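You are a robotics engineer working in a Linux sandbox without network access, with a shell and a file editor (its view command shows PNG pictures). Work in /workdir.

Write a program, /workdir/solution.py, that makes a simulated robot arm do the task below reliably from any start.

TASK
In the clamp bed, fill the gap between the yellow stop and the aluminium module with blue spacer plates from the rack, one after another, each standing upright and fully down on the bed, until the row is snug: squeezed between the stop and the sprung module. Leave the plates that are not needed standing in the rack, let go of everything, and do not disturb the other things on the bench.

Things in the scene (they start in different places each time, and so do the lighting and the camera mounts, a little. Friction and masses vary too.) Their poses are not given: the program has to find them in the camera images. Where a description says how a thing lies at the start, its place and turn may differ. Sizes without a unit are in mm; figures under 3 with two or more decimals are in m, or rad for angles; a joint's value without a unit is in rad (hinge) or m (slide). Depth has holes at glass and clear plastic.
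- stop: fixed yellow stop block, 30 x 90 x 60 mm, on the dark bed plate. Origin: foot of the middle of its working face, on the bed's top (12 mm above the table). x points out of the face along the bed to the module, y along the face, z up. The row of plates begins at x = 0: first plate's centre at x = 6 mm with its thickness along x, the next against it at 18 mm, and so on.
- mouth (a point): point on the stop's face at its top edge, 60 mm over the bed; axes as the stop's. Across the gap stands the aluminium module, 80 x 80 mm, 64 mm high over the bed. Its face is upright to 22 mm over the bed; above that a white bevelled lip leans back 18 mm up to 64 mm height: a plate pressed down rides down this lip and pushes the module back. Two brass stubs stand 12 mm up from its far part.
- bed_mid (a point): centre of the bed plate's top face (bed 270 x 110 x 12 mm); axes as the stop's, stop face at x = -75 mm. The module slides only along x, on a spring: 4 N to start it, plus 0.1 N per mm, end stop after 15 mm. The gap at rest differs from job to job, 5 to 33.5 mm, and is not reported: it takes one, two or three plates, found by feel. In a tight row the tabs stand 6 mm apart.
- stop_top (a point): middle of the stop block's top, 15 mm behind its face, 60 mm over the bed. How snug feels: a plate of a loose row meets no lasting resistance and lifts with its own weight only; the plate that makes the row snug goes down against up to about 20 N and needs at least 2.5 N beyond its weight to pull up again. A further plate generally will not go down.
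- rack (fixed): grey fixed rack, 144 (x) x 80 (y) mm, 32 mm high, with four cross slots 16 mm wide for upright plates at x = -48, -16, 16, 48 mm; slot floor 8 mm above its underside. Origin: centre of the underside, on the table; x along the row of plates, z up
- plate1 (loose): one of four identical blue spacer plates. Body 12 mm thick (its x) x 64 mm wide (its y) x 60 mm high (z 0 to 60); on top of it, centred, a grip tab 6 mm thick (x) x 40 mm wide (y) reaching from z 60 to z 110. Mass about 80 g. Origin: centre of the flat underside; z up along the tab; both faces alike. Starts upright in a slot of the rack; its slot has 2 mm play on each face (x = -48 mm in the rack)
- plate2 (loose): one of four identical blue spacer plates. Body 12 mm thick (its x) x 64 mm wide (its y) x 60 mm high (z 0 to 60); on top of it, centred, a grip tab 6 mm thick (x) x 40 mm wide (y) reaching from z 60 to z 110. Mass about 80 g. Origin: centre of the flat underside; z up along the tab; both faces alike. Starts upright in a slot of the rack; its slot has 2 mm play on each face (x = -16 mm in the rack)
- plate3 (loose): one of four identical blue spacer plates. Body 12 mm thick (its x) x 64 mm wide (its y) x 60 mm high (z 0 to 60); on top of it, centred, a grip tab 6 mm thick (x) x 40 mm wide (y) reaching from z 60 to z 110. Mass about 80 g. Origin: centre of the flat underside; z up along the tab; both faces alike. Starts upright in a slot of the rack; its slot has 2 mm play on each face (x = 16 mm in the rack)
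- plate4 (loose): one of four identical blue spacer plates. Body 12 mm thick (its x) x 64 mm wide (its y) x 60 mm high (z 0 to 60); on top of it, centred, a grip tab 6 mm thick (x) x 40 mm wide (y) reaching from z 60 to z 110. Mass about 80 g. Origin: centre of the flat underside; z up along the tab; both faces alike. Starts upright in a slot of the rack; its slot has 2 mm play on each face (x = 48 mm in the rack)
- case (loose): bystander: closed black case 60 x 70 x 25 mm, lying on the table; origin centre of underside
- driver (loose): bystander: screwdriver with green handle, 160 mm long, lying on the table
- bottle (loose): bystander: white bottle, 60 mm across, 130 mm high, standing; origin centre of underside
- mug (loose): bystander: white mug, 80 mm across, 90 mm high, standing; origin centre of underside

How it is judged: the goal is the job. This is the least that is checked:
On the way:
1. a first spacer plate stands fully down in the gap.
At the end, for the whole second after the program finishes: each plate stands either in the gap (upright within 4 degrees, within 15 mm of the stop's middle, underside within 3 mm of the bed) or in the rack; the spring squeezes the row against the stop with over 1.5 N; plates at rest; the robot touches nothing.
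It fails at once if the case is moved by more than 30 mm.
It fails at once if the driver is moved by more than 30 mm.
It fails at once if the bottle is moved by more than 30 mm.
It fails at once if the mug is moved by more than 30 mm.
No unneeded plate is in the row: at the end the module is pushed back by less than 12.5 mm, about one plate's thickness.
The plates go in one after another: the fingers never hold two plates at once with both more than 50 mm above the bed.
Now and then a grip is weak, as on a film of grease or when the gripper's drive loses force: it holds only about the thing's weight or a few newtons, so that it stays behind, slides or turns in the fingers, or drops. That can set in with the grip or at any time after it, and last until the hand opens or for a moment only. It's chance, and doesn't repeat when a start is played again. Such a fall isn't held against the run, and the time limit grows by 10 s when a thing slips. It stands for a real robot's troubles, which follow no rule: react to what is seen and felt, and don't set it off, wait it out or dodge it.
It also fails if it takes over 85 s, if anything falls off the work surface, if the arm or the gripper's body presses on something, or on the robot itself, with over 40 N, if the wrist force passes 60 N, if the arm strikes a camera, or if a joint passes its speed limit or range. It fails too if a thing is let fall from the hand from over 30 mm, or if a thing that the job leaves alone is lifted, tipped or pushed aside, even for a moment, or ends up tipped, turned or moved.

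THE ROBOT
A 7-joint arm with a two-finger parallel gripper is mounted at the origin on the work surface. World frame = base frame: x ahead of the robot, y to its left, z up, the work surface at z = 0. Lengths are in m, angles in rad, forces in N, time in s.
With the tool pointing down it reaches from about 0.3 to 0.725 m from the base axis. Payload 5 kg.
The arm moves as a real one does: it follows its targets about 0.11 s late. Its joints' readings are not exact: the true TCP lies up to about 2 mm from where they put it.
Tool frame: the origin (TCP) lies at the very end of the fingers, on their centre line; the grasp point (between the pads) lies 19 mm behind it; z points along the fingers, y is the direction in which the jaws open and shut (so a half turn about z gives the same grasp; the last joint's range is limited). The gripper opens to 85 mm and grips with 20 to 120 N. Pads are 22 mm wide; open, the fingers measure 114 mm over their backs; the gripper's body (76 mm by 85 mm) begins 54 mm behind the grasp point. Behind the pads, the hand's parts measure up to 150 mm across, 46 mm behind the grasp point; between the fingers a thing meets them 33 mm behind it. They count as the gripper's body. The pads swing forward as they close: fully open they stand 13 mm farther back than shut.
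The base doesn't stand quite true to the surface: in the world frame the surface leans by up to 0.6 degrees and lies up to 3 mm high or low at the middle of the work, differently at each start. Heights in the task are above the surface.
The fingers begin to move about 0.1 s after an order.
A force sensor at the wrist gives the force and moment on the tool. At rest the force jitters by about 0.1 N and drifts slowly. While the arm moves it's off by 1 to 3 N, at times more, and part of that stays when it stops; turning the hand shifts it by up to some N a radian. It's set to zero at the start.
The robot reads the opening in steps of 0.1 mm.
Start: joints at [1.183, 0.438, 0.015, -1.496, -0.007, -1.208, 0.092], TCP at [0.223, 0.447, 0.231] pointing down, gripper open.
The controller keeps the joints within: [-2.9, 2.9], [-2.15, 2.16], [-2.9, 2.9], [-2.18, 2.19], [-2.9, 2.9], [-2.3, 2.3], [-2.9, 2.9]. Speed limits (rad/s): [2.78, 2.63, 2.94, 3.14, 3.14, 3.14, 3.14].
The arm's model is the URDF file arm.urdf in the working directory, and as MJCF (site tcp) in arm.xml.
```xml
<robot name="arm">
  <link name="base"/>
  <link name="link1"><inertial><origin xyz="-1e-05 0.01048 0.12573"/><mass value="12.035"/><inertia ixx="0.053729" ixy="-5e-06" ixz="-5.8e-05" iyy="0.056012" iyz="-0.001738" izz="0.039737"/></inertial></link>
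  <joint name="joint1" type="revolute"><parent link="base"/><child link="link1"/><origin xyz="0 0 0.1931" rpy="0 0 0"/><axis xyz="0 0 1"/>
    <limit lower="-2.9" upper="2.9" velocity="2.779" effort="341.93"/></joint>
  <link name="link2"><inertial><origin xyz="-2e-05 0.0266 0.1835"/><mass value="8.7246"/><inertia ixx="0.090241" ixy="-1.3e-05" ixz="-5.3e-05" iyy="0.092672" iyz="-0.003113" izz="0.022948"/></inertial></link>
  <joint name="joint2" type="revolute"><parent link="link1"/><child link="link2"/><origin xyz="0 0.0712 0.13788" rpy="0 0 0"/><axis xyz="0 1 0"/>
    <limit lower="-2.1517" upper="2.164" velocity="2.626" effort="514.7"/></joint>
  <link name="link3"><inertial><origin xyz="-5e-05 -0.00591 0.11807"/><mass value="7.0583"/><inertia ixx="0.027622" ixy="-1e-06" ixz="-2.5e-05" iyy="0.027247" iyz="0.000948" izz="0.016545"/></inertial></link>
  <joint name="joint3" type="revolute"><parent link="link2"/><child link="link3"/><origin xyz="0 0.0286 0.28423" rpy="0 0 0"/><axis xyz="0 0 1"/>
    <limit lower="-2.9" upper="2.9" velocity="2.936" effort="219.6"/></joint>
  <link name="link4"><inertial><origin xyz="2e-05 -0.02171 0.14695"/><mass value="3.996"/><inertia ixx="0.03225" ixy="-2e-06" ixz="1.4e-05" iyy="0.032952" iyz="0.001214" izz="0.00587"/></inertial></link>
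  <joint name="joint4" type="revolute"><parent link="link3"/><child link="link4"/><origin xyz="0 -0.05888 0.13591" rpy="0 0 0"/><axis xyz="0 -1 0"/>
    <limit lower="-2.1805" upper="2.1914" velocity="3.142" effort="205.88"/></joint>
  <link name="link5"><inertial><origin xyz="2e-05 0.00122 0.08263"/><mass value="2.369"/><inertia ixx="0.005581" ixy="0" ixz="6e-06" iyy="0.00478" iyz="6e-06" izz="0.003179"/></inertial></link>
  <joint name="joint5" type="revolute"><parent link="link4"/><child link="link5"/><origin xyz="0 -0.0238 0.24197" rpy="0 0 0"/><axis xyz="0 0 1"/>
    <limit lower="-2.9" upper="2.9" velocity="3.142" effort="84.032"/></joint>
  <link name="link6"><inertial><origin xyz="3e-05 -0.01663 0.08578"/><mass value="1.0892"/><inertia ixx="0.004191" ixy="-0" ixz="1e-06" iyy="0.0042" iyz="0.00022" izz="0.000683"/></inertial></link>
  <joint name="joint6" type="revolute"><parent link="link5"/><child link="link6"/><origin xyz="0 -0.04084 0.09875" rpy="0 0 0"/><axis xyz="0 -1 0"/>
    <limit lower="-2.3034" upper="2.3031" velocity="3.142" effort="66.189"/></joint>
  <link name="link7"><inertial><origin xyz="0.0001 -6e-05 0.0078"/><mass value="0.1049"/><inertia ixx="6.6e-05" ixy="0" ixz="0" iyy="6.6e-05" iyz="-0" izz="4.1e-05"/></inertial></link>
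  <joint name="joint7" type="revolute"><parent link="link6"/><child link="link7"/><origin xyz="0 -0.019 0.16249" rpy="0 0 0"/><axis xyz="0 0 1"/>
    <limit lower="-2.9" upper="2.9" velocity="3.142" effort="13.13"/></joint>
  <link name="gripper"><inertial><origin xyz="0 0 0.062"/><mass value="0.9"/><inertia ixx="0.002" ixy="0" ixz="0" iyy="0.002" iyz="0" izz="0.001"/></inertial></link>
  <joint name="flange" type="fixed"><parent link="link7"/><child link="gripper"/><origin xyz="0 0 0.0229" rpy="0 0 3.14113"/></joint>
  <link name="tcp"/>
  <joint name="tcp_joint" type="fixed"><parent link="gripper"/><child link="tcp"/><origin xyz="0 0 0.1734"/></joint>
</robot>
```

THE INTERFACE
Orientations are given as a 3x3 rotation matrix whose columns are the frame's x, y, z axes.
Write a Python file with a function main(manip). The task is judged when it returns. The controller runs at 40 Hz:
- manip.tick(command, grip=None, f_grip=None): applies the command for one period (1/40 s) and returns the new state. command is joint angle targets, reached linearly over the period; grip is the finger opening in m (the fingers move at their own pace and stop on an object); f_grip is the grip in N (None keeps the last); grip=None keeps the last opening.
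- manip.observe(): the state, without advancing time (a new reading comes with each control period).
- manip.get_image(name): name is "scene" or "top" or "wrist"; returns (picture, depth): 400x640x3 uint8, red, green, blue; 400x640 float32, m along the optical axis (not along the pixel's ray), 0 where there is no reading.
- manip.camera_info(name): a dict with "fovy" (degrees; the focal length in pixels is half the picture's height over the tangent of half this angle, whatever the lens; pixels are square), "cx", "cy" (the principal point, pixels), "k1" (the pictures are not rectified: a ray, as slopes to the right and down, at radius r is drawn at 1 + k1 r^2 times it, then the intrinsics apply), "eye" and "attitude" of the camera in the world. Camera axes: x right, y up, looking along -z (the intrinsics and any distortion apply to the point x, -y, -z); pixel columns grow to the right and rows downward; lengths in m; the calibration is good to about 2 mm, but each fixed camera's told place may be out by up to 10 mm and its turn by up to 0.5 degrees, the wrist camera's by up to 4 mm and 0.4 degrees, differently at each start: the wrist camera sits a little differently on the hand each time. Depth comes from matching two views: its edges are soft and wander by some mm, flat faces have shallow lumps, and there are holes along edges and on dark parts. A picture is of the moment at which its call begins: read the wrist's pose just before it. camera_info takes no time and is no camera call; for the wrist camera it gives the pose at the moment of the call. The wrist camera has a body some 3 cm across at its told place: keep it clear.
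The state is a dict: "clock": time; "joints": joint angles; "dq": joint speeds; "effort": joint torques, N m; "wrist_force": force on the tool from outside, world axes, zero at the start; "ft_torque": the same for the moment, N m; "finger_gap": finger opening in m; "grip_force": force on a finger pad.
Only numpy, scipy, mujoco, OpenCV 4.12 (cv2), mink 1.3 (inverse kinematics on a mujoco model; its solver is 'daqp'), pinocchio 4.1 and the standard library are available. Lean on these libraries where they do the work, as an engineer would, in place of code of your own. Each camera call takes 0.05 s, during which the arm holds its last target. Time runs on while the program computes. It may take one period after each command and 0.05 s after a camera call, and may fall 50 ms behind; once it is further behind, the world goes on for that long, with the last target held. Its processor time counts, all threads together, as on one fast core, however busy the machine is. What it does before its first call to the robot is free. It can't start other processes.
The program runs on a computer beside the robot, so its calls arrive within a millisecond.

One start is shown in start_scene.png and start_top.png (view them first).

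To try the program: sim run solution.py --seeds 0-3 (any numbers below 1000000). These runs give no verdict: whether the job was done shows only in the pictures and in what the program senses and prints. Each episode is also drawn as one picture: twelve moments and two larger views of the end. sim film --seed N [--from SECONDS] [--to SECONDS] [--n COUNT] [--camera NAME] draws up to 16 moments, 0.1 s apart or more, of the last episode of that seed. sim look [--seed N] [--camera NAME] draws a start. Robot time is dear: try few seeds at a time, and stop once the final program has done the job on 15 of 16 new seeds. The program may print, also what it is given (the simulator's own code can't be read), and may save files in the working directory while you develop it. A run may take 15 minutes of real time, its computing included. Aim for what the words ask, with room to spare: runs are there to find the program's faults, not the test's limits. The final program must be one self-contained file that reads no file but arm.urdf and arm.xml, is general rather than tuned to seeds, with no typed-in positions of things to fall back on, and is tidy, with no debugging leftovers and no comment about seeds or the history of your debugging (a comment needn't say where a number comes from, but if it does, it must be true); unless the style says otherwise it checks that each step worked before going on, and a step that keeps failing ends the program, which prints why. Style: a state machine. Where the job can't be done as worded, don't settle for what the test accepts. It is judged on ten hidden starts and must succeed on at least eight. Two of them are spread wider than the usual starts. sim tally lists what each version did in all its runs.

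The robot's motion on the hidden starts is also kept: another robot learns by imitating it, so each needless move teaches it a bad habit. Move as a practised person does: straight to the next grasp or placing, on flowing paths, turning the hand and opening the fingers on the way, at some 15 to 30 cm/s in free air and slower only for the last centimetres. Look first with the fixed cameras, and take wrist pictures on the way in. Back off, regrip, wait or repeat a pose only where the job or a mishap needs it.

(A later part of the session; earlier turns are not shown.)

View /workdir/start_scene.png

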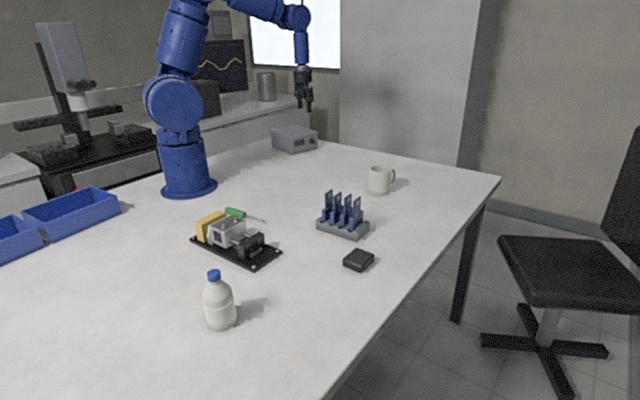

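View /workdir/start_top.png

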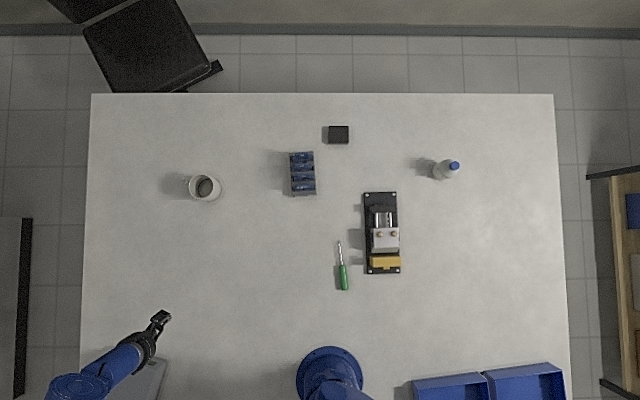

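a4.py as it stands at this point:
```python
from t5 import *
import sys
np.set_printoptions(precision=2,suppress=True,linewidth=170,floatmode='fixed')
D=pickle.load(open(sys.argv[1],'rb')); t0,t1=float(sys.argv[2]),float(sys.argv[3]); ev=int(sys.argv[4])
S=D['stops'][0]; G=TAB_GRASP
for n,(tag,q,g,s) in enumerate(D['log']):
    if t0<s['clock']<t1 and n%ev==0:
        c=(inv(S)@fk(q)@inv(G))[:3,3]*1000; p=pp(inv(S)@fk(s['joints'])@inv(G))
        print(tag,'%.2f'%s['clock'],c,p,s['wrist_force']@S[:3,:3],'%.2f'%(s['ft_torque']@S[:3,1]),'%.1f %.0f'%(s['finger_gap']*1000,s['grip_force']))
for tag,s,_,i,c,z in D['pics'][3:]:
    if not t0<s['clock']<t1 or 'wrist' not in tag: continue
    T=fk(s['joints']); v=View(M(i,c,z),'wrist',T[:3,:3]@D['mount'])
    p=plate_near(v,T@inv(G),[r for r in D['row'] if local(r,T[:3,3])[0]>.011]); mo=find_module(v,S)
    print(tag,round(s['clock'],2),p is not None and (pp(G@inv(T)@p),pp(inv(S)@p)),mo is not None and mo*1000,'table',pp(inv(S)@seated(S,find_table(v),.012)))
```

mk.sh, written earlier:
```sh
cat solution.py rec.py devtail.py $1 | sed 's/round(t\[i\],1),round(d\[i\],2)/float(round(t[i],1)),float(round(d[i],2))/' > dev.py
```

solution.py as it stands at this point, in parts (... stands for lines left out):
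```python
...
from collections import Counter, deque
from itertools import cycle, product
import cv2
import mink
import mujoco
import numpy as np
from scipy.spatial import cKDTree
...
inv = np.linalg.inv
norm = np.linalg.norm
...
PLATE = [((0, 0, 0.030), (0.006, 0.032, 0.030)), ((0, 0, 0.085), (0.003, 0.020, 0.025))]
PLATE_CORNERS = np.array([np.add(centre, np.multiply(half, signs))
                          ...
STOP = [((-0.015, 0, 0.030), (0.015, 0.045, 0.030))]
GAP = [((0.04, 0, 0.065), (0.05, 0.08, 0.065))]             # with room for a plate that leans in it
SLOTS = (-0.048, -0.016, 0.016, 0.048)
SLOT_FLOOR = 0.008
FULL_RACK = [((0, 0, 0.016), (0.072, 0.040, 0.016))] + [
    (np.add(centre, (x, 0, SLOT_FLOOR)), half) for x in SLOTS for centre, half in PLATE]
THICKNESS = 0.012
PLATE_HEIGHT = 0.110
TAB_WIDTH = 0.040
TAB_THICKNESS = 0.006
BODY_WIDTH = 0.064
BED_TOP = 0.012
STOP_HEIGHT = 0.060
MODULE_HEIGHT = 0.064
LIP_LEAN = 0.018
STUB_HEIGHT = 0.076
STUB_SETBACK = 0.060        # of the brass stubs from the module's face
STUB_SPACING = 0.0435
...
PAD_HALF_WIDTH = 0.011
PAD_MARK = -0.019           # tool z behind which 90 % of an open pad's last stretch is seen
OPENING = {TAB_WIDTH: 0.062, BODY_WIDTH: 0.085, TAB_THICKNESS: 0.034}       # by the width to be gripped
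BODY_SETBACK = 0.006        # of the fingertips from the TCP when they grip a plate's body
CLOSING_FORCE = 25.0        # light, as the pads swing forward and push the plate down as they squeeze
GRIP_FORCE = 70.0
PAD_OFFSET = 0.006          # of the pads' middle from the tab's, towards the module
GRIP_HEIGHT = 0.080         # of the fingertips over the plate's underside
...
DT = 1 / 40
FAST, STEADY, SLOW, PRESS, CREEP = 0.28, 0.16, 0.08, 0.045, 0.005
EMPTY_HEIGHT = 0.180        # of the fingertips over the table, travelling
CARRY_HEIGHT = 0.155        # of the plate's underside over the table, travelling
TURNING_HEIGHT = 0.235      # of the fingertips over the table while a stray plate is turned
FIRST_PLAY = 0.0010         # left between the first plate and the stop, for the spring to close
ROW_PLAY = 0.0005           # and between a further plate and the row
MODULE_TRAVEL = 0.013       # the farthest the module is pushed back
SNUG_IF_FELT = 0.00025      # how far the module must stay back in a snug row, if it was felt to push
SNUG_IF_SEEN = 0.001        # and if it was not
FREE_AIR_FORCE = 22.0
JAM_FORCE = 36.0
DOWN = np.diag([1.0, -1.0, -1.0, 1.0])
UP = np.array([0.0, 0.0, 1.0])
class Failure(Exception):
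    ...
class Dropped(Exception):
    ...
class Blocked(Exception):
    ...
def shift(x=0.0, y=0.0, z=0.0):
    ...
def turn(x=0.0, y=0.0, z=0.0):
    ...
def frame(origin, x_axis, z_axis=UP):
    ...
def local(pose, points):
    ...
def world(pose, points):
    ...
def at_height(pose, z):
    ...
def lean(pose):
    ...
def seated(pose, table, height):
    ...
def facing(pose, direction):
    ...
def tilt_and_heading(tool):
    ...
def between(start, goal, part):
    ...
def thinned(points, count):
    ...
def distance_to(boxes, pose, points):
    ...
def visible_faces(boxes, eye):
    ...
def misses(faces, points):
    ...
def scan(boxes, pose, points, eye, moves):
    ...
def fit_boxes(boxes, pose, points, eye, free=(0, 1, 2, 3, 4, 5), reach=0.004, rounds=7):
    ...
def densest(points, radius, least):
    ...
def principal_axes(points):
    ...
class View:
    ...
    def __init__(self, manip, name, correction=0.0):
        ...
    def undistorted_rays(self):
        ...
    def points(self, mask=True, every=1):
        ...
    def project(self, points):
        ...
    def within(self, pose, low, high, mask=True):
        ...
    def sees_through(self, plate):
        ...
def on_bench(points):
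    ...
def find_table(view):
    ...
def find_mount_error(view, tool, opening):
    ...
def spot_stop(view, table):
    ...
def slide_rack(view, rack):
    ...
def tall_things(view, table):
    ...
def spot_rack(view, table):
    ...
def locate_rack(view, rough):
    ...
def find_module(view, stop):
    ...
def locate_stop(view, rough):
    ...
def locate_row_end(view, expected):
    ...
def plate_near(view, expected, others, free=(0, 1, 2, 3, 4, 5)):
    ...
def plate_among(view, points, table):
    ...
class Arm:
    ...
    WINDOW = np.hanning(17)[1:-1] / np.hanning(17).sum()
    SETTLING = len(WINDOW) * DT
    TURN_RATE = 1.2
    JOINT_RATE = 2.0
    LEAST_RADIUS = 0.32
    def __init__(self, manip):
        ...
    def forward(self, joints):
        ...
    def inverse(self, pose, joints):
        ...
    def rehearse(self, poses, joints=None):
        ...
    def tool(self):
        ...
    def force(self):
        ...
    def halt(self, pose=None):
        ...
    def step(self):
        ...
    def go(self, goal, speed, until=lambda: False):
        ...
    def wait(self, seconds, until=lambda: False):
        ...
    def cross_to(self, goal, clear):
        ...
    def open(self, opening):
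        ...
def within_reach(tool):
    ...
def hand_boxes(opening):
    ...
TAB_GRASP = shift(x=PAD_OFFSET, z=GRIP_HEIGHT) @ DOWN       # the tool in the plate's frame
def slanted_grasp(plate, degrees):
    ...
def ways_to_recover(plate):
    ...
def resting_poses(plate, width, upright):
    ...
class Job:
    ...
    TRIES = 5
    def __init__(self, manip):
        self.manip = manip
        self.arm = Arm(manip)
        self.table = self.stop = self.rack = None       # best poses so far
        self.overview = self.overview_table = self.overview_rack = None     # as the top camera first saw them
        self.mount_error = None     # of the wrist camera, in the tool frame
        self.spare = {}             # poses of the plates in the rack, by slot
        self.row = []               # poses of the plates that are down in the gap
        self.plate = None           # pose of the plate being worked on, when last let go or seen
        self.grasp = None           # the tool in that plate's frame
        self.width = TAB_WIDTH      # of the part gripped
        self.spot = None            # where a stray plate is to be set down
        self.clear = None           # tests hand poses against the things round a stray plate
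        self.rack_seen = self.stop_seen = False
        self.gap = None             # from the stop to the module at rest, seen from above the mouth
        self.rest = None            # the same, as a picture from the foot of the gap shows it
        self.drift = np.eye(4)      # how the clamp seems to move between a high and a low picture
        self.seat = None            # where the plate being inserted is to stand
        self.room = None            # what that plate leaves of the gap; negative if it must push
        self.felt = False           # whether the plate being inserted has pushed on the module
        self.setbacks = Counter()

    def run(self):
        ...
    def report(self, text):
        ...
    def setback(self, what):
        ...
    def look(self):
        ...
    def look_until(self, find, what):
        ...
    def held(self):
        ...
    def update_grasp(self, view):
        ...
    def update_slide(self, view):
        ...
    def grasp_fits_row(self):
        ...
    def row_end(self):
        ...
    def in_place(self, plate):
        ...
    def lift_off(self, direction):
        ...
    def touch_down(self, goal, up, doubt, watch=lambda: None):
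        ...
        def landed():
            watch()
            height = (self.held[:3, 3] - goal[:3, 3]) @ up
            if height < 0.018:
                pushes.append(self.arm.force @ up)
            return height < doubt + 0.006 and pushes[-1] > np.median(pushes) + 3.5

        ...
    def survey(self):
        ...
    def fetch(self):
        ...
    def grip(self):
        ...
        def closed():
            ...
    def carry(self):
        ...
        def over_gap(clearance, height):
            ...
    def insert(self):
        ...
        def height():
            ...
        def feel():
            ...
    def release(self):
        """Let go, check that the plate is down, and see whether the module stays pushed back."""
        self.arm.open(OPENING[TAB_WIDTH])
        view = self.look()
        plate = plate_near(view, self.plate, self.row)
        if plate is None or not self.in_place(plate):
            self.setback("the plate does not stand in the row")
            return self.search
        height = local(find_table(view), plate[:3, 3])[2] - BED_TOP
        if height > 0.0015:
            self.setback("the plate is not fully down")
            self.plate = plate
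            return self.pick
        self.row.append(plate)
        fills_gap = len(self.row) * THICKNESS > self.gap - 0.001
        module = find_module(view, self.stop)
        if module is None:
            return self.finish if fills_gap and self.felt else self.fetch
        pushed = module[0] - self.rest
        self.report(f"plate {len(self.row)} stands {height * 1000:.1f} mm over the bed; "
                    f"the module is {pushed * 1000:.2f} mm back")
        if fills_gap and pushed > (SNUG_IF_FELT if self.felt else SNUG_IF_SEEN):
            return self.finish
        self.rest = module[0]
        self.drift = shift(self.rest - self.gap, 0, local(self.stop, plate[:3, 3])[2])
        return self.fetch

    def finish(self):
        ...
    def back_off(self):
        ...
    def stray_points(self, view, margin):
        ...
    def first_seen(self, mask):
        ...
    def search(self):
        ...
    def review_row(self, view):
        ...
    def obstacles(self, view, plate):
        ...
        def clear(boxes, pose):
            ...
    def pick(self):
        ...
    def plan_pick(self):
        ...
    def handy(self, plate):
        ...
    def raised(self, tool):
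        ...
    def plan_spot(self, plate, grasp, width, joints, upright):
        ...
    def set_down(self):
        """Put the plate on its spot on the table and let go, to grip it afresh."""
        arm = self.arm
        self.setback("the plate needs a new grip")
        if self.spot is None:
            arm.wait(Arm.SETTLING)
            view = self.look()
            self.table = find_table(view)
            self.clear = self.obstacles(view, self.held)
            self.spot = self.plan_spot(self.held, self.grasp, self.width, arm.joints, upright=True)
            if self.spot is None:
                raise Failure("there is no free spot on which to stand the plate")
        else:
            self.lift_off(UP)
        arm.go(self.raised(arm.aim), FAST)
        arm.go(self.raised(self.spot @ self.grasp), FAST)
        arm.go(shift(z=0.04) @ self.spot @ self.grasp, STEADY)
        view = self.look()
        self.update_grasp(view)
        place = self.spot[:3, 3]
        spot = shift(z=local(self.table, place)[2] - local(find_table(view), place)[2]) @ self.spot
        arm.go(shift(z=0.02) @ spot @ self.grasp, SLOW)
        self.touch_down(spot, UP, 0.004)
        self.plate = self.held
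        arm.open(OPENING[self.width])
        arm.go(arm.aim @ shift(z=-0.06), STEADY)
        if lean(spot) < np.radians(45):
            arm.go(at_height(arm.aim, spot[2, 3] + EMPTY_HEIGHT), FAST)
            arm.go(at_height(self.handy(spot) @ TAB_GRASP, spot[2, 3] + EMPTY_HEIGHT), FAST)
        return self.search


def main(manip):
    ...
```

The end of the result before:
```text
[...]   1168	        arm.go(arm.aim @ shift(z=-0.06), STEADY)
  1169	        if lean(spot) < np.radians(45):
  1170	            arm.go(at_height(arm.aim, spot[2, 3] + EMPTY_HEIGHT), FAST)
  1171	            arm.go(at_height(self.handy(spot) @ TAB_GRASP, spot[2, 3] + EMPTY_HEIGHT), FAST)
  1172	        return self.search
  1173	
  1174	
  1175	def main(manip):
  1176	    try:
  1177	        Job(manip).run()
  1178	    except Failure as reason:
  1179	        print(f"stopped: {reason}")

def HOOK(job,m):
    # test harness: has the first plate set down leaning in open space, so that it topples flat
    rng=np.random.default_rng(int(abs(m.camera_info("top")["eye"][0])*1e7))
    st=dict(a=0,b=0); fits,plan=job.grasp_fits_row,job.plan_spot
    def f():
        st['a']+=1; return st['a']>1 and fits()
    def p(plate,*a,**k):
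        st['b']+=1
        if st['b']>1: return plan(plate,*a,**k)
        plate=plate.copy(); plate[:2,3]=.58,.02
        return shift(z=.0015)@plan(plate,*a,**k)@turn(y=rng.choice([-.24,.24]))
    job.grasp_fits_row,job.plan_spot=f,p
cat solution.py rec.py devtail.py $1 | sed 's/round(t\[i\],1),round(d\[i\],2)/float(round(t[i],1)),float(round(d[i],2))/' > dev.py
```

```bash
cd /workdir && sed -n 308,340p solution.py; echo ......; sed -n 886,932p solution.py; cat inj.sh; cat devtail.py
```

```text
    design = np.column_stack([points[:, :2], np.ones(len(points))])
    plane = np.zeros(3)
    for band in (0.03, 0.01, 0.004, 0.003):
        near = np.abs(design @ plane - points[:, 2]) < band
        plane = np.linalg.lstsq(design[near], points[near, 2], rcond=None)[0]
    return frame((0, 0, plane[2]), (1, 0, 0), (-plane[0], -plane[1], 1))


def find_mount_error(view, tool, opening):
    """What to add to the wrist camera's told place, in the tool frame, to see the open pads true."""
    x, y, z = local(tool, view.points(view.depth < 0.18)).T
    pads = (z > -0.045) & (z < -0.022)
    inner = pads & (np.abs(x) < 0.005) & (np.abs(np.abs(y) - opening / 2) < 0.006)
    if min(np.sum(inner & (y > 0)), np.sum(inner & (y < 0))) < 30:
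        raise Failure("the wrist camera does not see the pads")
    middle = (np.median(y[inner & (y > 0)]) + np.median(y[inner & (y < 0)])) / 2
    outward = np.abs(y - middle) - opening / 2
    side = np.median(x[pads & (np.abs(outward - 0.003) < 0.002) & (x > 0.004)])
    last_stretch = (np.abs(outward) < 0.001) & (np.abs(x - side + PAD_HALF_WIDTH) < 0.006) & (z > -0.035)
    return np.array([PAD_HALF_WIDTH - side, -middle, PAD_MARK - np.percentile(z[last_stretch], 90)])


def spot_stop(view, table):
    """The stop's rough pose from above, or None: a yellow top with the module's top before it."""
    yellow = local(table, on_bench(view.points(view.yellow)))
    top = densest(yellow[np.abs(yellow[:, 2] - BED_TOP - STOP_HEIGHT) < 0.007], 0.055, 60)
    if top is None:
        return None
    middle = frame((*top[:, :2].mean(axis=0), BED_TOP), (*principal_axes(top[:, :2])[0], 0))
    middle = table @ middle
    module = view.within(middle, (-0.11, -0.04, MODULE_HEIGHT - 0.005), (0.11, 0.04, MODULE_HEIGHT + 0.005),
                         ~view.yellow)
    if len(module) < 60:
......
            self.report(f"the gap looks {self.gap * 1000:.1f} mm wide")
        room = self.gap - local(self.stop, end[:3, 3])[0] - THICKNESS
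        play = min(ROW_PLAY if self.row else FIRST_PLAY, room + MODULE_TRAVEL)
        self.seat, self.room = end @ self.drift @ shift(x=THICKNESS / 2 + play), room - play
        return self.insert

    def insert(self):
        """Lower the plate along the row and down the module's lip onto the bed, feeling for the spring."""
        arm, seat = self.arm, self.seat
        entry = np.clip((self.room + LIP_LEAN - 0.001) / 2, 0.0015, 0.003)
        samples = []

        def height():
            return local(seat, self.held[:3, 3])[2]

        def feel():
            samples.append((height(), arm.force @ seat[:3, 2], arm.state["ft_torque"] @ seat[:3, 1]))

        arm.force_limit = JAM_FORCE
        if height() > 0.002:
            arm.squeeze = GRIP_FORCE
        if height() > STOP_HEIGHT:
            arm.go(seat @ shift(x=entry, z=0.070) @ self.grasp, STEADY, feel)
            arm.go(seat @ shift(x=entry, z=0.054) @ self.grasp, SLOW, feel)
            arm.go(seat @ shift(z=0.042) @ self.grasp, SLOW, feel)
            arm.go(seat @ shift(z=0.023) @ self.grasp, PRESS, feel)
            view = self.look()
            self.update_slide(view)
            if not self.row and self.room > -0.003:
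                # The module is still at rest. Its seeming drift so far goes on over the rest of the descent.
                module = find_module(view, self.stop)
                self.rest = self.rest if module is None else module[0] + (module[0] - self.gap) / 3
        if not self.touch_down(seat, seat[:3, 2], 0.002, feel):
            self.report("the bed was not felt")
            self.update_slide(self.look())
            self.touch_down(seat, seat[:3, 2], 0.002, feel)

        heights, pushes, moments = np.array(samples).T
        free, low = (heights > 0.062) & (heights < 0.085), (heights > 0.003) & (heights < 0.02)
        if free.any() and low.any():
            drag = np.median(pushes[low]) - np.median(pushes[free])
            side_moment = np.median(moments[low]) - np.median(moments[free])
            self.felt = drag > 1.5 or side_moment > 0.25
            self.report(f"plate {len(self.row) + 1} went down against {drag:.1f} N and {side_moment:.2f} N m")
        self.plate = self.held
        return self.release

inj () 
{ 
    rm -rf claim;
    mkdir claim;
    ( cat hook.py;
    echo "PLAN=$1" ) > h.py;
    sh mk.sh h.py;
    sim run dev.py --seeds $2
}

_main=main
def main(manip):
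    import time,traceback
    KEY='r_%d'%int(abs(manip.camera_info('top')['eye'][0])*1e7)
    m=Rec(manip); job=Job(m)
    for n in 'survey fetch grip carry insert release finish back_off search pick set_down'.split():
        def wrap(f,n):
            def g(): m.tag=n; return f()
            return g
        setattr(job,n,wrap(getattr(job,n),n))
    try:
        if 'HOOK' in globals(): HOOK(job,m)
        job.run()
    except Failure as e: print('stopped:',e)
    except BaseException: print(traceback.format_exc()[-600:])
    t=np.array([l[3]['clock'] for l in m.log]); d=np.diff(t)
    print('stalls',[(m.log[i+1][0],round(t[i],1),round(d[i],2)) for i in np.flatnonzero(d>.08)])
    F={}
    for l in m.log: F[l[0]]=max(F.get(l[0],0),round(norm(l[3]['wrist_force']),1))
    print({k:float(v) for k,v in F.items()})
    m.save(KEY,stops=[job.stop],mount=job.mount_error,row=job.row)
    S=job.stop; out=[]; prev=None
    for tag,q,g,s in m.log:
        if tag in('carry','insert'):
            p=local(S,(job.arm.forward(s['joints'])@inv(TAB_GRASP))[:3,3])*1000
            if prev is not None and abs(p[1])<40:
                for h in (110,62,20):
                    if prev[2]>h>=p[2]: out.append((h,float(round(p[0],1)),float(round(p[1],1))))
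            prev=p
    print(out)
```

```bash
cd /workdir && python - <<'E'
s=open('solution.py').read()
s=s.replace("""            if height < 0.018:
                pushes""","""            if height < doubt + 0.016:
                pushes""")
s=s.replace("""        arm.go(shift(z=0.04) @ self.spot @ self.grasp, STEADY)
        view = self.look()
        self.update_grasp(view)
        place""","""        arm.go(shift(z=0.04) @ self.spot @ self.grasp, STEADY)
        view, unmeasured = self.look(), self.held
        self.update_grasp(view)
        # A picture of little more than the plate's face can mistake its height, so creep where the two disagree.
        doubt = 0.004 + max(0.0, (self.held - unmeasured)[2, 3])
        place""")
s=s.replace("""        arm.go(shift(z=0.02) @ spot @ self.grasp, SLOW)
        self.touch_down(spot, UP, 0.004)
""","""        arm.go(shift(z=doubt + 0.016) @ spot @ self.grasp, SLOW)
        self.touch_down(spot, UP, doubt)
""")
open('solution.py','w').write(s)
E
sh mk.sh h.py; sim run dev.py --seeds 8,9
```

```text
seed 8: ran (45.23 s, 0.26 s of it while the program computed)
  peaks (forces smoothed over 0.04 s; joint_speed as a share of its limit): {'wrist_N': 22.18, 'joint_speed': 0.58}
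  printed:
      5.2 s  the plate has turned in the fingers
      5.2 s  the plate needs a new grip
     10.1 s  the plate leans by 89 degrees; gripping it across 64 mm
     12.1 s  the plate needs a new grip
     18.3 s  the plate leans by 90 degrees; gripping it across 64 mm
     20.9 s  the plate needs a new grip
     28.4 s  the plate leans by 1 degrees; gripping it across 40 mm
     32.3 s  the gap looks 19.1 mm wide
     34.4 s  plate 1 went down against -0.4 N and -0.07 N m
     34.6 s  plate 1 stands 0.3 mm over the bed; the module is 0.14 mm back
     41.4 s  the bed was not felt
     42.7 s  plate 2 went down against 3.6 N and 0.17 N m
     42.9 s  plate 2 stands 0.8 mm over the bed; the module is 5.46 mm back
     43.9 s  done: the row of 2 is snug
    stalls [('pick', 10.0, 0.22), ('pick', 18.3, 0.14), ('pick', 28.4, 0.12)]
    {'fetch': 4.3, 'grip': 18.5, 'carry': 23.8, 'set_down': 22.1, 'search': 4.8, 'pick': 4.1, 'insert': 20.6, 'release': 7.7, 'finish': 3.1}
    data/r_5174556.pk
    [(110, 11.8, 1.1), (62, 9.6, 0.1), (20, 7.1, -0.2), (110, 27.5, 2.5), (62, 23.8, -0.2), (20, 19.9, -0.5)]
seed 9: ran (51.22 s, 0.22 s of it while the program computed)
  peaks (forces smoothed over 0.04 s; joint_speed as a share of its limit): {'wrist_N': 19.84, 'joint_speed': 0.58}
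  printed:
      4.9 s  the plate has turned in the fingers
      4.9 s  the plate needs a new grip
     10.2 s  the plate leans by 90 degrees; gripping it across 64 mm
     12.3 s  the plate needs a new grip
     19.1 s  the plate leans by 89 degrees; gripping it across 64 mm
     23.7 s  the plate needs a new grip
     34.5 s  the plate leans by 1 degrees; gripping it across 40 mm
     38.3 s  the gap looks 17.5 mm wide
     40.5 s  plate 1 went down against -0.3 N and -0.01 N m
     40.7 s  plate 1 stands 0.2 mm over the bed; the module is -0.18 mm back
     48.7 s  plate 2 went down against 2.8 N and 1.16 N m
     48.9 s  plate 2 stands 0.4 mm over the bed; the module is 6.58 mm back
     49.8 s  done: the row of 2 is snug
    stalls [('pick', 10.2, 0.15), ('pick', 34.5, 0.13)]
    {'fetch': 3.9, 'grip': 17.0, 'carry': 11.8, 'set_down': 14.4, 'search': 4.1, 'pick': 3.7, 'insert': 7.6, 'release': 9.6, 'finish': 2.4}
    data/r_5025153.pk
    [(110, 11.6, -0.3), (62, 9.5, 0.8), (20, 6.8, -0.1), (110, 26.4, 1.4), (62, 23.5, -0.1), (20, 20.8, 0.3)]
seed 8 drawn, picture: /workdir/pics/film_40_8.png
seed 9 drawn, picture: /workdir/pics/film_40_9.png
2 run
```

View /workdir/pics/film_40_8.png

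```bash
cd /workdir && python a4.py data/r_5174556.pk 38.5 43 4
```

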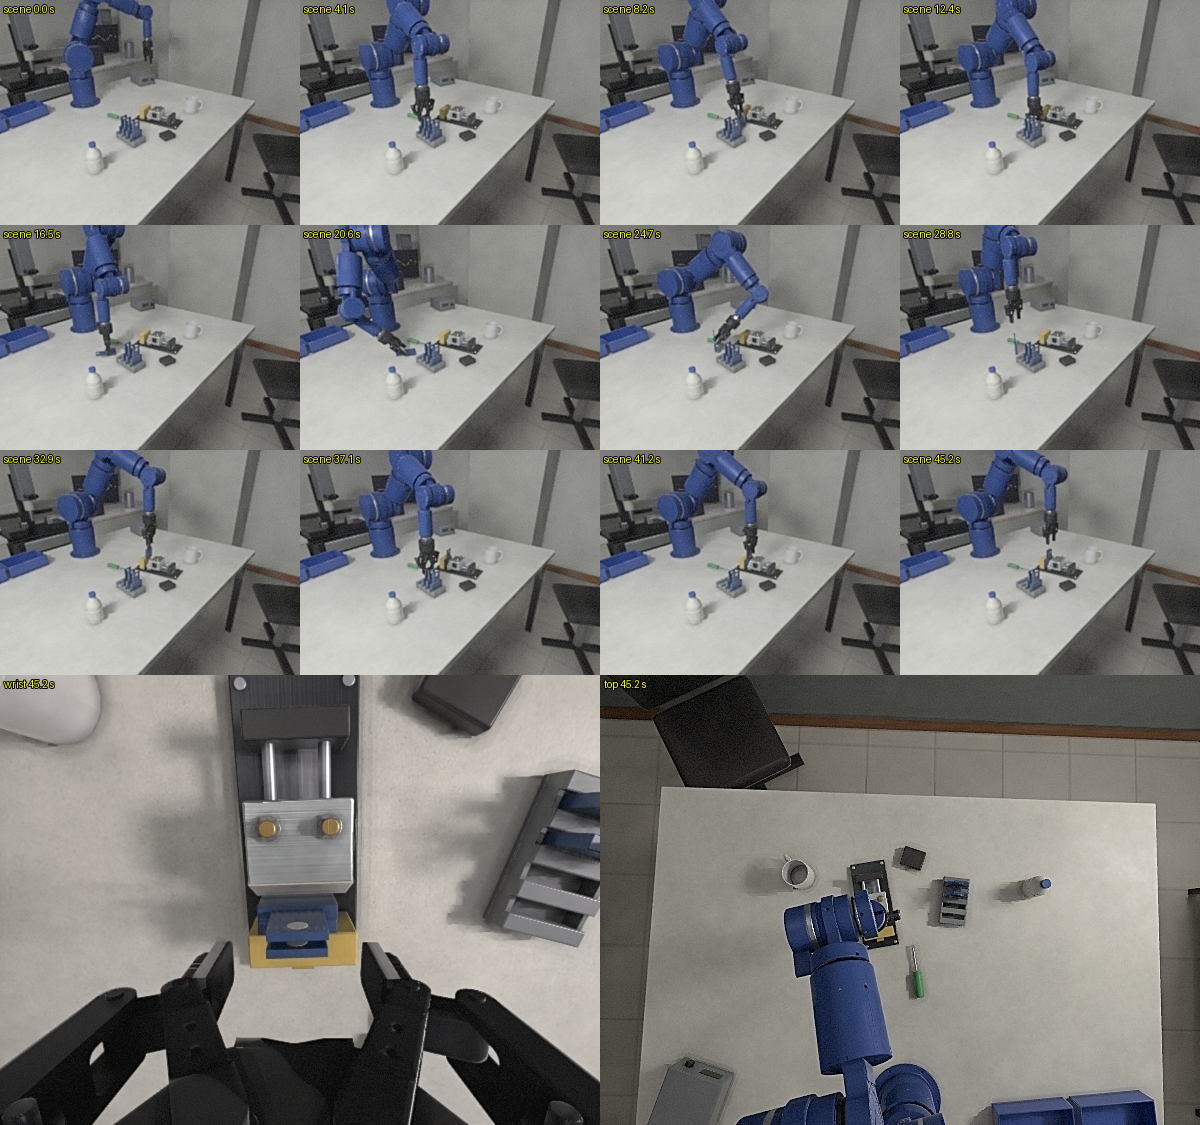

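```text
carry 38.53 [ 27.31 -35.29 142.27] [ 24.89 -56.56 142.57  -3.89   0.32  -0.08] [ 1.96  3.01 -2.14] 0.00 38.3 71
carry 38.63 [ 27.10 -12.22 138.17] [ 25.89 -37.33 142.25  -2.70   0.21  -0.00] [-0.36  0.43  0.70] -0.02 38.3 71
carry 38.73 [ 26.31  -1.48 125.31] [ 27.16 -16.64 138.18  -1.43  -0.03   0.01] [ 1.30  1.38 -0.74] -0.03 38.3 71
insert 38.88 [ 24.84   0.04 108.00] [ 26.56   2.56 123.74  -0.17  -0.47   0.03] [-0.16  0.87 -1.29] 0.05 38.3 71
insert 38.98 [23.45  0.02 91.27] [ 27.41   3.19 113.35  -0.37  -0.83   0.09] [0.81 0.64 0.14] -0.03 38.3 71
insert 39.08 [22.92 -0.04 75.91] [26.02  0.60 97.61 -0.75 -0.82  0.02] [ 0.81 -0.26 -0.39] 0.01 38.3 71
insert 39.18 [22.92 -0.08 64.36] [23.97 -0.37 81.27 -1.03 -0.60 -0.02] [ 0.57  1.33 -1.51] 0.01 38.3 71
insert 39.28 [22.58 -0.08 55.86] [23.70 -0.27 68.50 -1.19 -0.51 -0.01] [-0.25  0.41 -0.64] -0.01 38.3 71
insert 39.38 [21.45 -0.07 48.05] [23.66 -0.24 58.49 -1.29 -0.49 -0.01] [ 0.47  0.61 -0.75] -0.01 38.3 71
insert 39.48 [20.32 -0.05 41.39] [22.26 -0.27 49.68 -1.33 -0.43 -0.01] [ 0.38  0.27 -2.35] -0.01 38.3 71
insert 39.58 [19.96 -0.05 36.29] [20.36 -0.41 42.37 -1.37 -0.33 -0.02] [-0.32  0.53 -1.33] -0.00 38.3 71
insert 39.68 [19.95 -0.05 31.80] [19.78 -0.45 37.02 -1.41 -0.32 -0.03] [-1.36  1.00  0.71] 0.27 38.3 71
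insert 39.83 [19.95 -0.05 27.33] [19.71 -0.47 31.25 -1.41 -0.30 -0.03] [-1.92  1.32  4.90] 0.42 38.3 71
insert 39.93 [19.95 -0.05 22.88] [20.11 -0.43 28.06 -1.47 -0.37 -0.02] [-2.54  1.37  3.71] 0.65 38.3 71
insert 40.03 [19.95 -0.05 18.46] [19.94 -0.44 23.62 -1.46 -0.36 -0.03] [-1.74  0.71  4.00] 0.52 38.3 71
insert 40.13 [19.95 -0.05 14.07] [19.87 -0.46 18.91 -1.52 -0.35 -0.03] [-0.94  0.28  2.67] 0.36 38.3 71
insert 40.23 [19.95 -0.05  9.67] [19.76 -0.45 14.22 -1.51 -0.33 -0.03] [-0.09 -0.13  3.21] 0.16 38.3 71
insert 40.33 [19.95 -0.05  5.48] [19.75  0.29  9.71 -1.46 -0.32  0.01] [-0.95 -0.25  2.58] 0.17 38.3 71
insert 40.43 [19.95 -0.05  2.57] [19.68  1.09  5.44 -1.30 -0.29  0.01] [-0.53 -0.03  2.02] 0.20 38.3 71
insert 40.53 [19.95 -0.05  1.38] [19.63  1.47  2.32 -1.29 -0.27  0.02] [0.45 0.44 2.87] 0.08 38.3 71
insert 40.63 [19.95 -0.05  0.85] [19.69  1.15  1.04 -1.34 -0.27  0.03] [-0.37  2.23  2.47] 0.16 38.3 71
insert 40.73 [19.95 -0.05  0.35] [19.85  0.77  0.74 -1.43 -0.30  0.04] [-0.51  2.91  0.36] 0.10 38.3 70
insert 40.83 [19.95 -0.05 -0.15] [19.99  0.41  0.55 -1.46 -0.33  0.03] [-0.24  2.45  0.11] 0.09 39.8 10
insert 40.93 [19.95 -0.05 -0.65] [20.30  0.18  0.35 -1.45 -0.37  0.02] [-0.03  2.61  0.48] 0.02 39.9 7
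insert 41.03 [19.95 -0.05 -1.15] [20.28  0.12 -0.47 -1.45 -0.35  0.01] [0.11 3.20 0.35] -0.03 39.9 7
insert 41.13 [19.95 -0.05 -1.65] [20.00  0.12 -1.32 -1.44 -0.31  0.00] [-0.09  3.36  0.49] -0.02 39.9 7
insert 41.23 [19.95 -0.05 -2.15] [19.89  0.08 -1.85 -1.43 -0.30 -0.00] [-0.20  3.26  0.63] -0.02 39.9 7
insert 41.33 [19.95 -0.05 -2.65] [19.95  0.04 -2.21 -1.43 -0.31 -0.00] [-0.19  3.14  0.36] -0.02 40.0 7
insert 41.43 [19.95 -0.05 -3.15] [19.99  0.01 -2.63 -1.43 -0.31 -0.00] [-0.08  3.49  0.24] -0.02 40.0 7
insert 41.58 [19.95 -0.05 -2.97] [19.90 -0.03 -3.19 -1.43 -0.30 -0.01] [0.16 3.32 0.23] -0.05 40.0 7
insert 41.68 [19.95 -0.05 -2.27] [19.89 -0.04 -3.21 -1.43 -0.30 -0.01] [ 0.05  3.51 -0.06] -0.05 40.0 7
insert 41.78 [19.95 -0.05 -1.79] [19.88 -0.08 -3.22 -1.43 -0.30 -0.01] [-0.03  3.62 -0.28] -0.04 40.0 7
insert 41.88 [19.95 -0.05 -2.09] [19.87 -0.10 -3.22 -1.43 -0.30 -0.01] [-0.07  3.48 -0.35] -0.04 40.0 7
insert 41.98 [19.95 -0.05 -2.59] [19.87 -0.11 -3.21 -1.43 -0.30 -0.01] [-0.04  3.57 -0.40] -0.03 40.0 7
insert 42.08 [19.95 -0.05 -3.09] [19.89 -0.11 -3.22 -1.39 -0.30 -0.01] [-0.19  3.42 -0.40] -0.04 40.0 7
insert 42.18 [19.95 -0.05 -3.59] [19.88 -0.11 -3.22 -1.39 -0.30 -0.01] [-0.35  3.43 -0.22] -0.04 40.0 7
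insert 42.28 [19.95 -0.05 -4.09] [19.89 -0.12 -3.20 -1.39 -0.30 -0.01] [-0.09  3.49 -0.23] -0.04 40.0 7
insert 42.38 [19.95 -0.05 -4.59] [19.88 -0.11 -3.22 -1.39 -0.30 -0.01] [-0.16  3.43 -0.24] -0.04 40.0 7
insert 42.48 [19.95 -0.05 -5.09] [20.14 -0.12 -3.22 -1.39 -0.33 -0.01] [-0.71  2.09 -0.03] 0.07 40.0 7
insert 42.58 [19.95 -0.05 -5.59] [20.48 -0.10 -3.83 -1.39 -0.40 -0.00] [-0.02  2.21  0.57] -0.04 40.0 7
insert 42.68 [19.95 -0.05 -6.09] [20.02 -0.11 -5.06 -1.39 -0.33 -0.01] [0.36 3.35 0.85] -0.03 40.0 7
release 42.78 [19.95 -0.05 -6.34] [19.84 -0.09 -6.05 -1.38 -0.29 -0.01] [0.14 3.51 1.12] -0.03 40.0 7
release 42.88 [19.95 -0.05 -6.34] [19.66 -0.16 -6.47 -1.38 -0.27 -0.02] [-0.09  1.17  0.21] 0.00 45.9 0
carry:wrist 38.78 (array([-0.33,  0.26,  0.65,  0.81,  0.29, -0.09]), array([ 27.54,  -7.36, 134.56,  -0.04,   0.04,  -0.07])) [18.93 -2.61] table [-0.00  0.00  0.32  0.00 -0.02 -0.04]
insert:wrist 39.71 (array([-1.00, -0.05,  0.74,  1.06,  0.71,  0.32]), array([18.71, -0.49, 36.63, -0.35,  0.40,  0.29])) [19.63 -2.77] table [-0.00  0.00  0.39  0.00 -0.01 -0.04]
insert:wrist 41.43 (array([-1.52, -0.17,  3.84,  1.96,  0.67,  0.15]), array([18.44, -0.12,  1.20,  0.53,  0.36,  0.13])) [25.13 -2.50] table [-0.00  0.00  0.41  0.00 -0.02 -0.04]
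release:wrist 42.93 (array([-1.12,  1.20,  7.78,  1.97,  0.65,  0.92]), array([18.47,  1.05,  1.27,  0.58,  0.39,  0.89])) [25.20 -2.39] table [-0.00  0.00  0.39  0.00 -0.03 -0.04]
```

```bash
cd /workdir && python - <<'E'
s=open('solution.py').read()
s=s.replace("""        if not self.touch_down(seat, seat[:3, 2], 0.002, feel):
            self.report("the bed was not felt")
            self.update_slide(self.look())
            self.touch_down(seat, seat[:3, 2], 0.002, feel)
""","""        self.landed = self.touch_down(seat, seat[:3, 2], 0.002, feel)
        if not self.landed:
            self.report("the bed was not felt")
            if arm.state["grip_force"] > CLOSING_FORCE / 2:
                self.update_slide(self.look())
                self.landed = self.touch_down(seat, seat[:3, 2], 0.002, feel)
""")
s=s.replace("        if height > 0.0015:\n","        if height > (0.0015 if self.landed else 0.0006):\n")
s=s.replace("""        self.setbacks = Counter()
""","""        self.landed = False         # and whether it was felt to meet the bed
        self.setbacks = Counter()
""")
open('solution.py','w').write(s)
import ast,re
t=ast.parse(s)
names={n.id for n in ast.walk(t) if isinstance(n,ast.Name) and isinstance(n.ctx,ast.Store)}|{n.name for n in ast.walk(t) if isinstance(n,(ast.FunctionDef,ast.ClassDef))}|{n.attr for n in ast.walk(t) if isinstance(n,ast.Attribute) and isinstance(n.ctx,ast.Store)}
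print([n for n in names if len(re.findall(r'\b%s\b'%n,s))<2])
print([i+1 for i,l in enumerate(s.split('\n')) if len(l)>120])
E
grep -n -i "seed\|debug" solution.py; sim run solution.py --seeds 100-103
```

```text
['main']
[]
seed 100: ran (11.07 s)
  peaks (forces smoothed over 0.04 s; joint_speed as a share of its limit): {'wrist_N': 22.8, 'joint_speed': 0.31}
  printed:
      6.5 s  the gap looks 10.7 mm wide
      8.6 s  plate 1 went down against 3.5 N and -0.02 N m
      8.8 s  plate 1 stands 0.3 mm over the bed; the module is 1.24 mm back
      9.8 s  done: the row of 1 is snug
seed 101: ran (11.42 s)
  peaks (forces smoothed over 0.04 s; joint_speed as a share of its limit): {'wrist_N': 15.05, 'joint_speed': 0.2}
  printed:
      5.4 s  the gap looks 11.6 mm wide
      8.0 s  the bed was not felt
      8.9 s  plate 1 went down against 4.7 N and -0.24 N m
      9.1 s  plate 1 stands -0.0 mm over the bed; the module is 0.76 mm back
     10.1 s  done: the row of 1 is snug
seed 102: ran (18.12 s)
  peaks (forces smoothed over 0.04 s; joint_speed as a share of its limit): {'wrist_N': 24.86, 'joint_speed': 0.25}
  printed:
      6.2 s  the gap looks 12.4 mm wide
      8.3 s  plate 1 went down against 3.9 N and -0.49 N m
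      8.5 s  plate 1 stands 0.1 mm over the bed; the module is -0.06 mm back
     15.7 s  plate 2 went down against 3.5 N and 0.26 N m
     15.8 s  plate 2 stands 0.1 mm over the bed; the module is 12.06 mm back
     16.8 s  done: the row of 2 is snug
seed 103: ran (25.32 s)
  peaks (forces smoothed over 0.04 s; joint_speed as a share of its limit): {'wrist_N': 55.44, 'joint_speed': 0.23}
  printed:
      5.2 s  the gap looks 17.9 mm wide
      7.5 s  plate 1 went down against 3.2 N and -1.49 N m
      7.7 s  the plate is not fully down
      7.7 s  the plate leans by 2 degrees; gripping it across 40 mm
      9.1 s  the hand was blocked
     12.7 s  plate 1 went down against 0.4 N and -0.12 N m
     12.8 s  plate 1 stands -0.2 mm over the bed; the module is 0.07 mm back
     16.2 s  the plate slipped from the fingers
     16.8 s  the plate leans by 1 degrees; gripping it across 40 mm
     22.9 s  plate 2 went down against 3.5 N and 0.54 N m
     23.1 s  plate 2 stands -0.1 mm over the bed; the module is 6.58 mm back
     24.0 s  done: the row of 2 is snug
seed 100 drawn, picture: /workdir/pics/film_44_100.png
seed 101 drawn, picture: /workdir/pics/film_44_101.png
seed 102 drawn, picture: /workdir/pics/film_44_102.png
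seed 103 drawn, picture: /workdir/pics/film_44_103.png
4 run
```

View /workdir/pics/film_44_103.png

```bash
cd /workdir && sim film --seed 103 --from 5 --to 10 --n 16 --camera wrist; sh mk.sh; sim run dev.py --seeds 102,103
```

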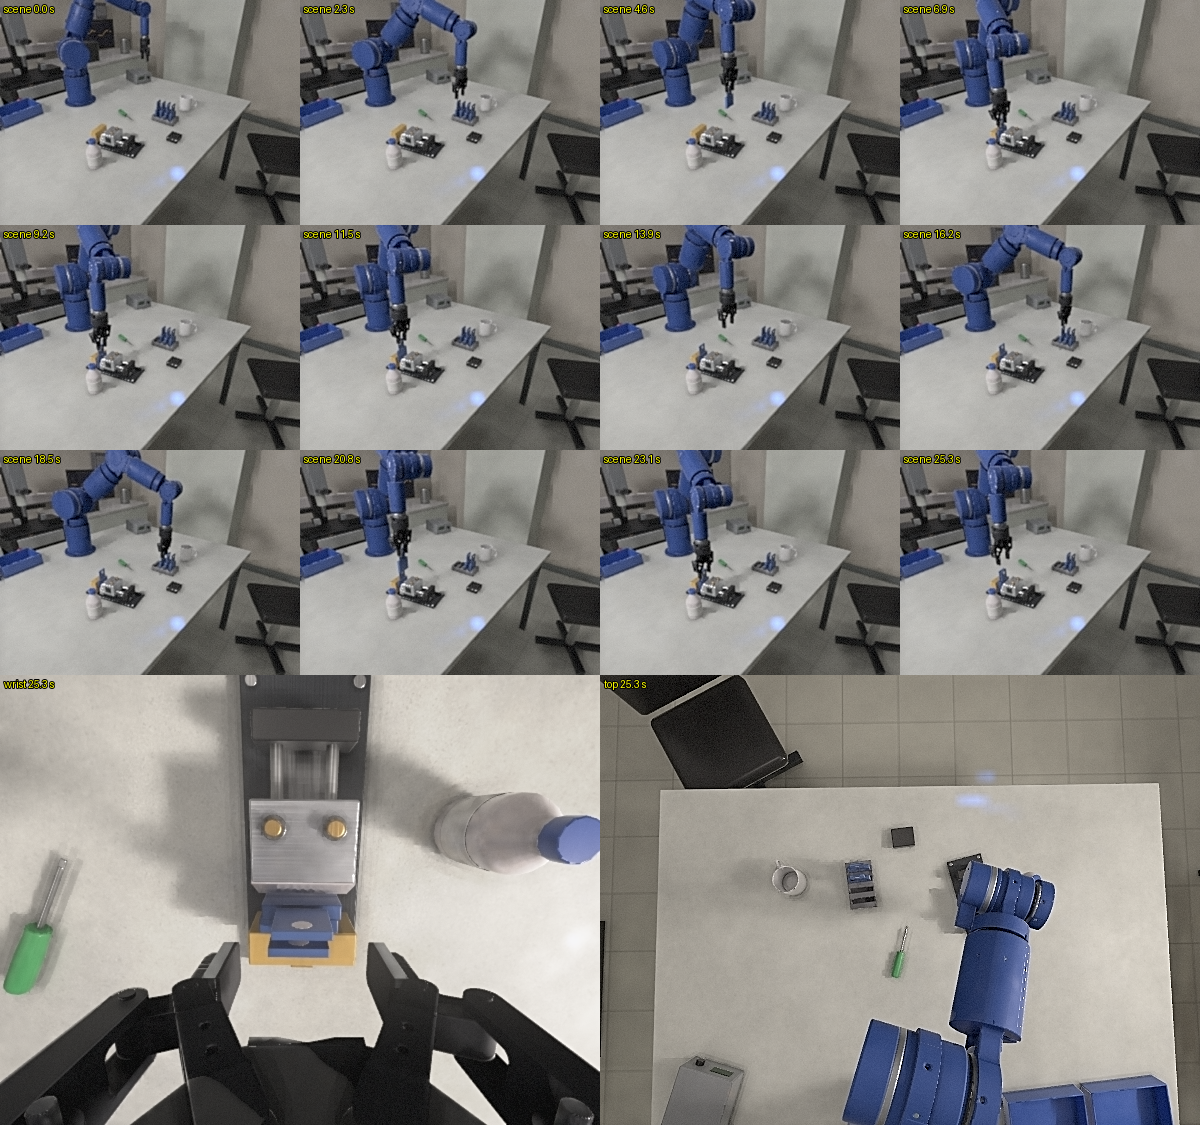

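```text
picture: /workdir/pics/part_4_103.png
seed 102: ran (18.2 s)
  peaks (forces smoothed over 0.04 s; joint_speed as a share of its limit): {'wrist_N': 27.11, 'joint_speed': 0.25}
  printed:
      6.2 s  the gap looks 12.2 mm wide
      8.4 s  plate 1 went down against 3.6 N and -0.44 N m
      8.6 s  plate 1 stands 0.1 mm over the bed; the module is -0.03 mm back
     15.7 s  plate 2 went down against 3.2 N and 0.34 N m
     15.9 s  plate 2 stands -0.0 mm over the bed; the module is 12.11 mm back
     16.9 s  done: the row of 2 is snug
    stalls []
    {'fetch': 4.3, 'grip': 9.1, 'carry': 9.3, 'insert': 17.1, 'release': 29.2, 'finish': 2.1}
    data/r_4920716.pk
    [(110, 11.1, 0.4), (62, 10.2, -0.7), (20, 7.0, 0.8), (110, 24.8, 2.4), (62, 22.6, -0.7), (20, 20.4, 0.1)]
seed 103: stopped at 9.15 s: the force at the wrist passed 60 N (9.15 s)
  peaks (forces smoothed over 0.04 s; joint_speed as a share of its limit): {'wrist_N': 62.95, 'joint_speed': 0.21}
  printed:
      5.2 s  the gap looks 17.7 mm wide
      7.5 s  plate 1 went down against 3.2 N and -1.49 N m
      7.7 s  the plate is not fully down
      7.7 s  the plate leans by 1 degrees; gripping it across 40 mm
      9.1 s  the hand was blocked
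    -0.010), SLOW)
        ~~~~~~^^^^^^^^^^^^^^^^^^^^^^^^^^^^^^^^^
      File "/workdir/dev.py", line 571, in go
        self.step()
        ~~~~~~~~~^^
      File "/workdir/dev.py", line 556, in step
        self.state = self.manip.tick(self.joints, grip=self.opening, f_grip=self.squeeze)
                     ~~~~~~~~~~~~~~~^^^^^^^^^^^^^^^^^^^^^^^^^^^^^^^^^^^^^^^^^^^^^^^^^^^^^
      File "/workdir/dev.py", line 1189, in tick
        r=s.m.tick(q,grip=grip,f_grip=f_grip); s.log.append((s.tag,np.array(q),grip,r)); return r
    Over: ended
    
    stalls []
    {'fetch': 4.3, 'grip': 7.5, 'carry': 10.6, 'insert': 45.6, 'release': 15.2, 'pick': 2.2, 'back_off': 75.3}
    data/r_4951334.pk
    [(110, 14.2, 0.3), (62, 11.4, 1.1), (20, 6.6, -1.4)]
seed 102 drawn, picture: /workdir/pics/film_46_102.png
seed 103 drawn, picture: /workdir/pics/film_46_103.png
2 run
```

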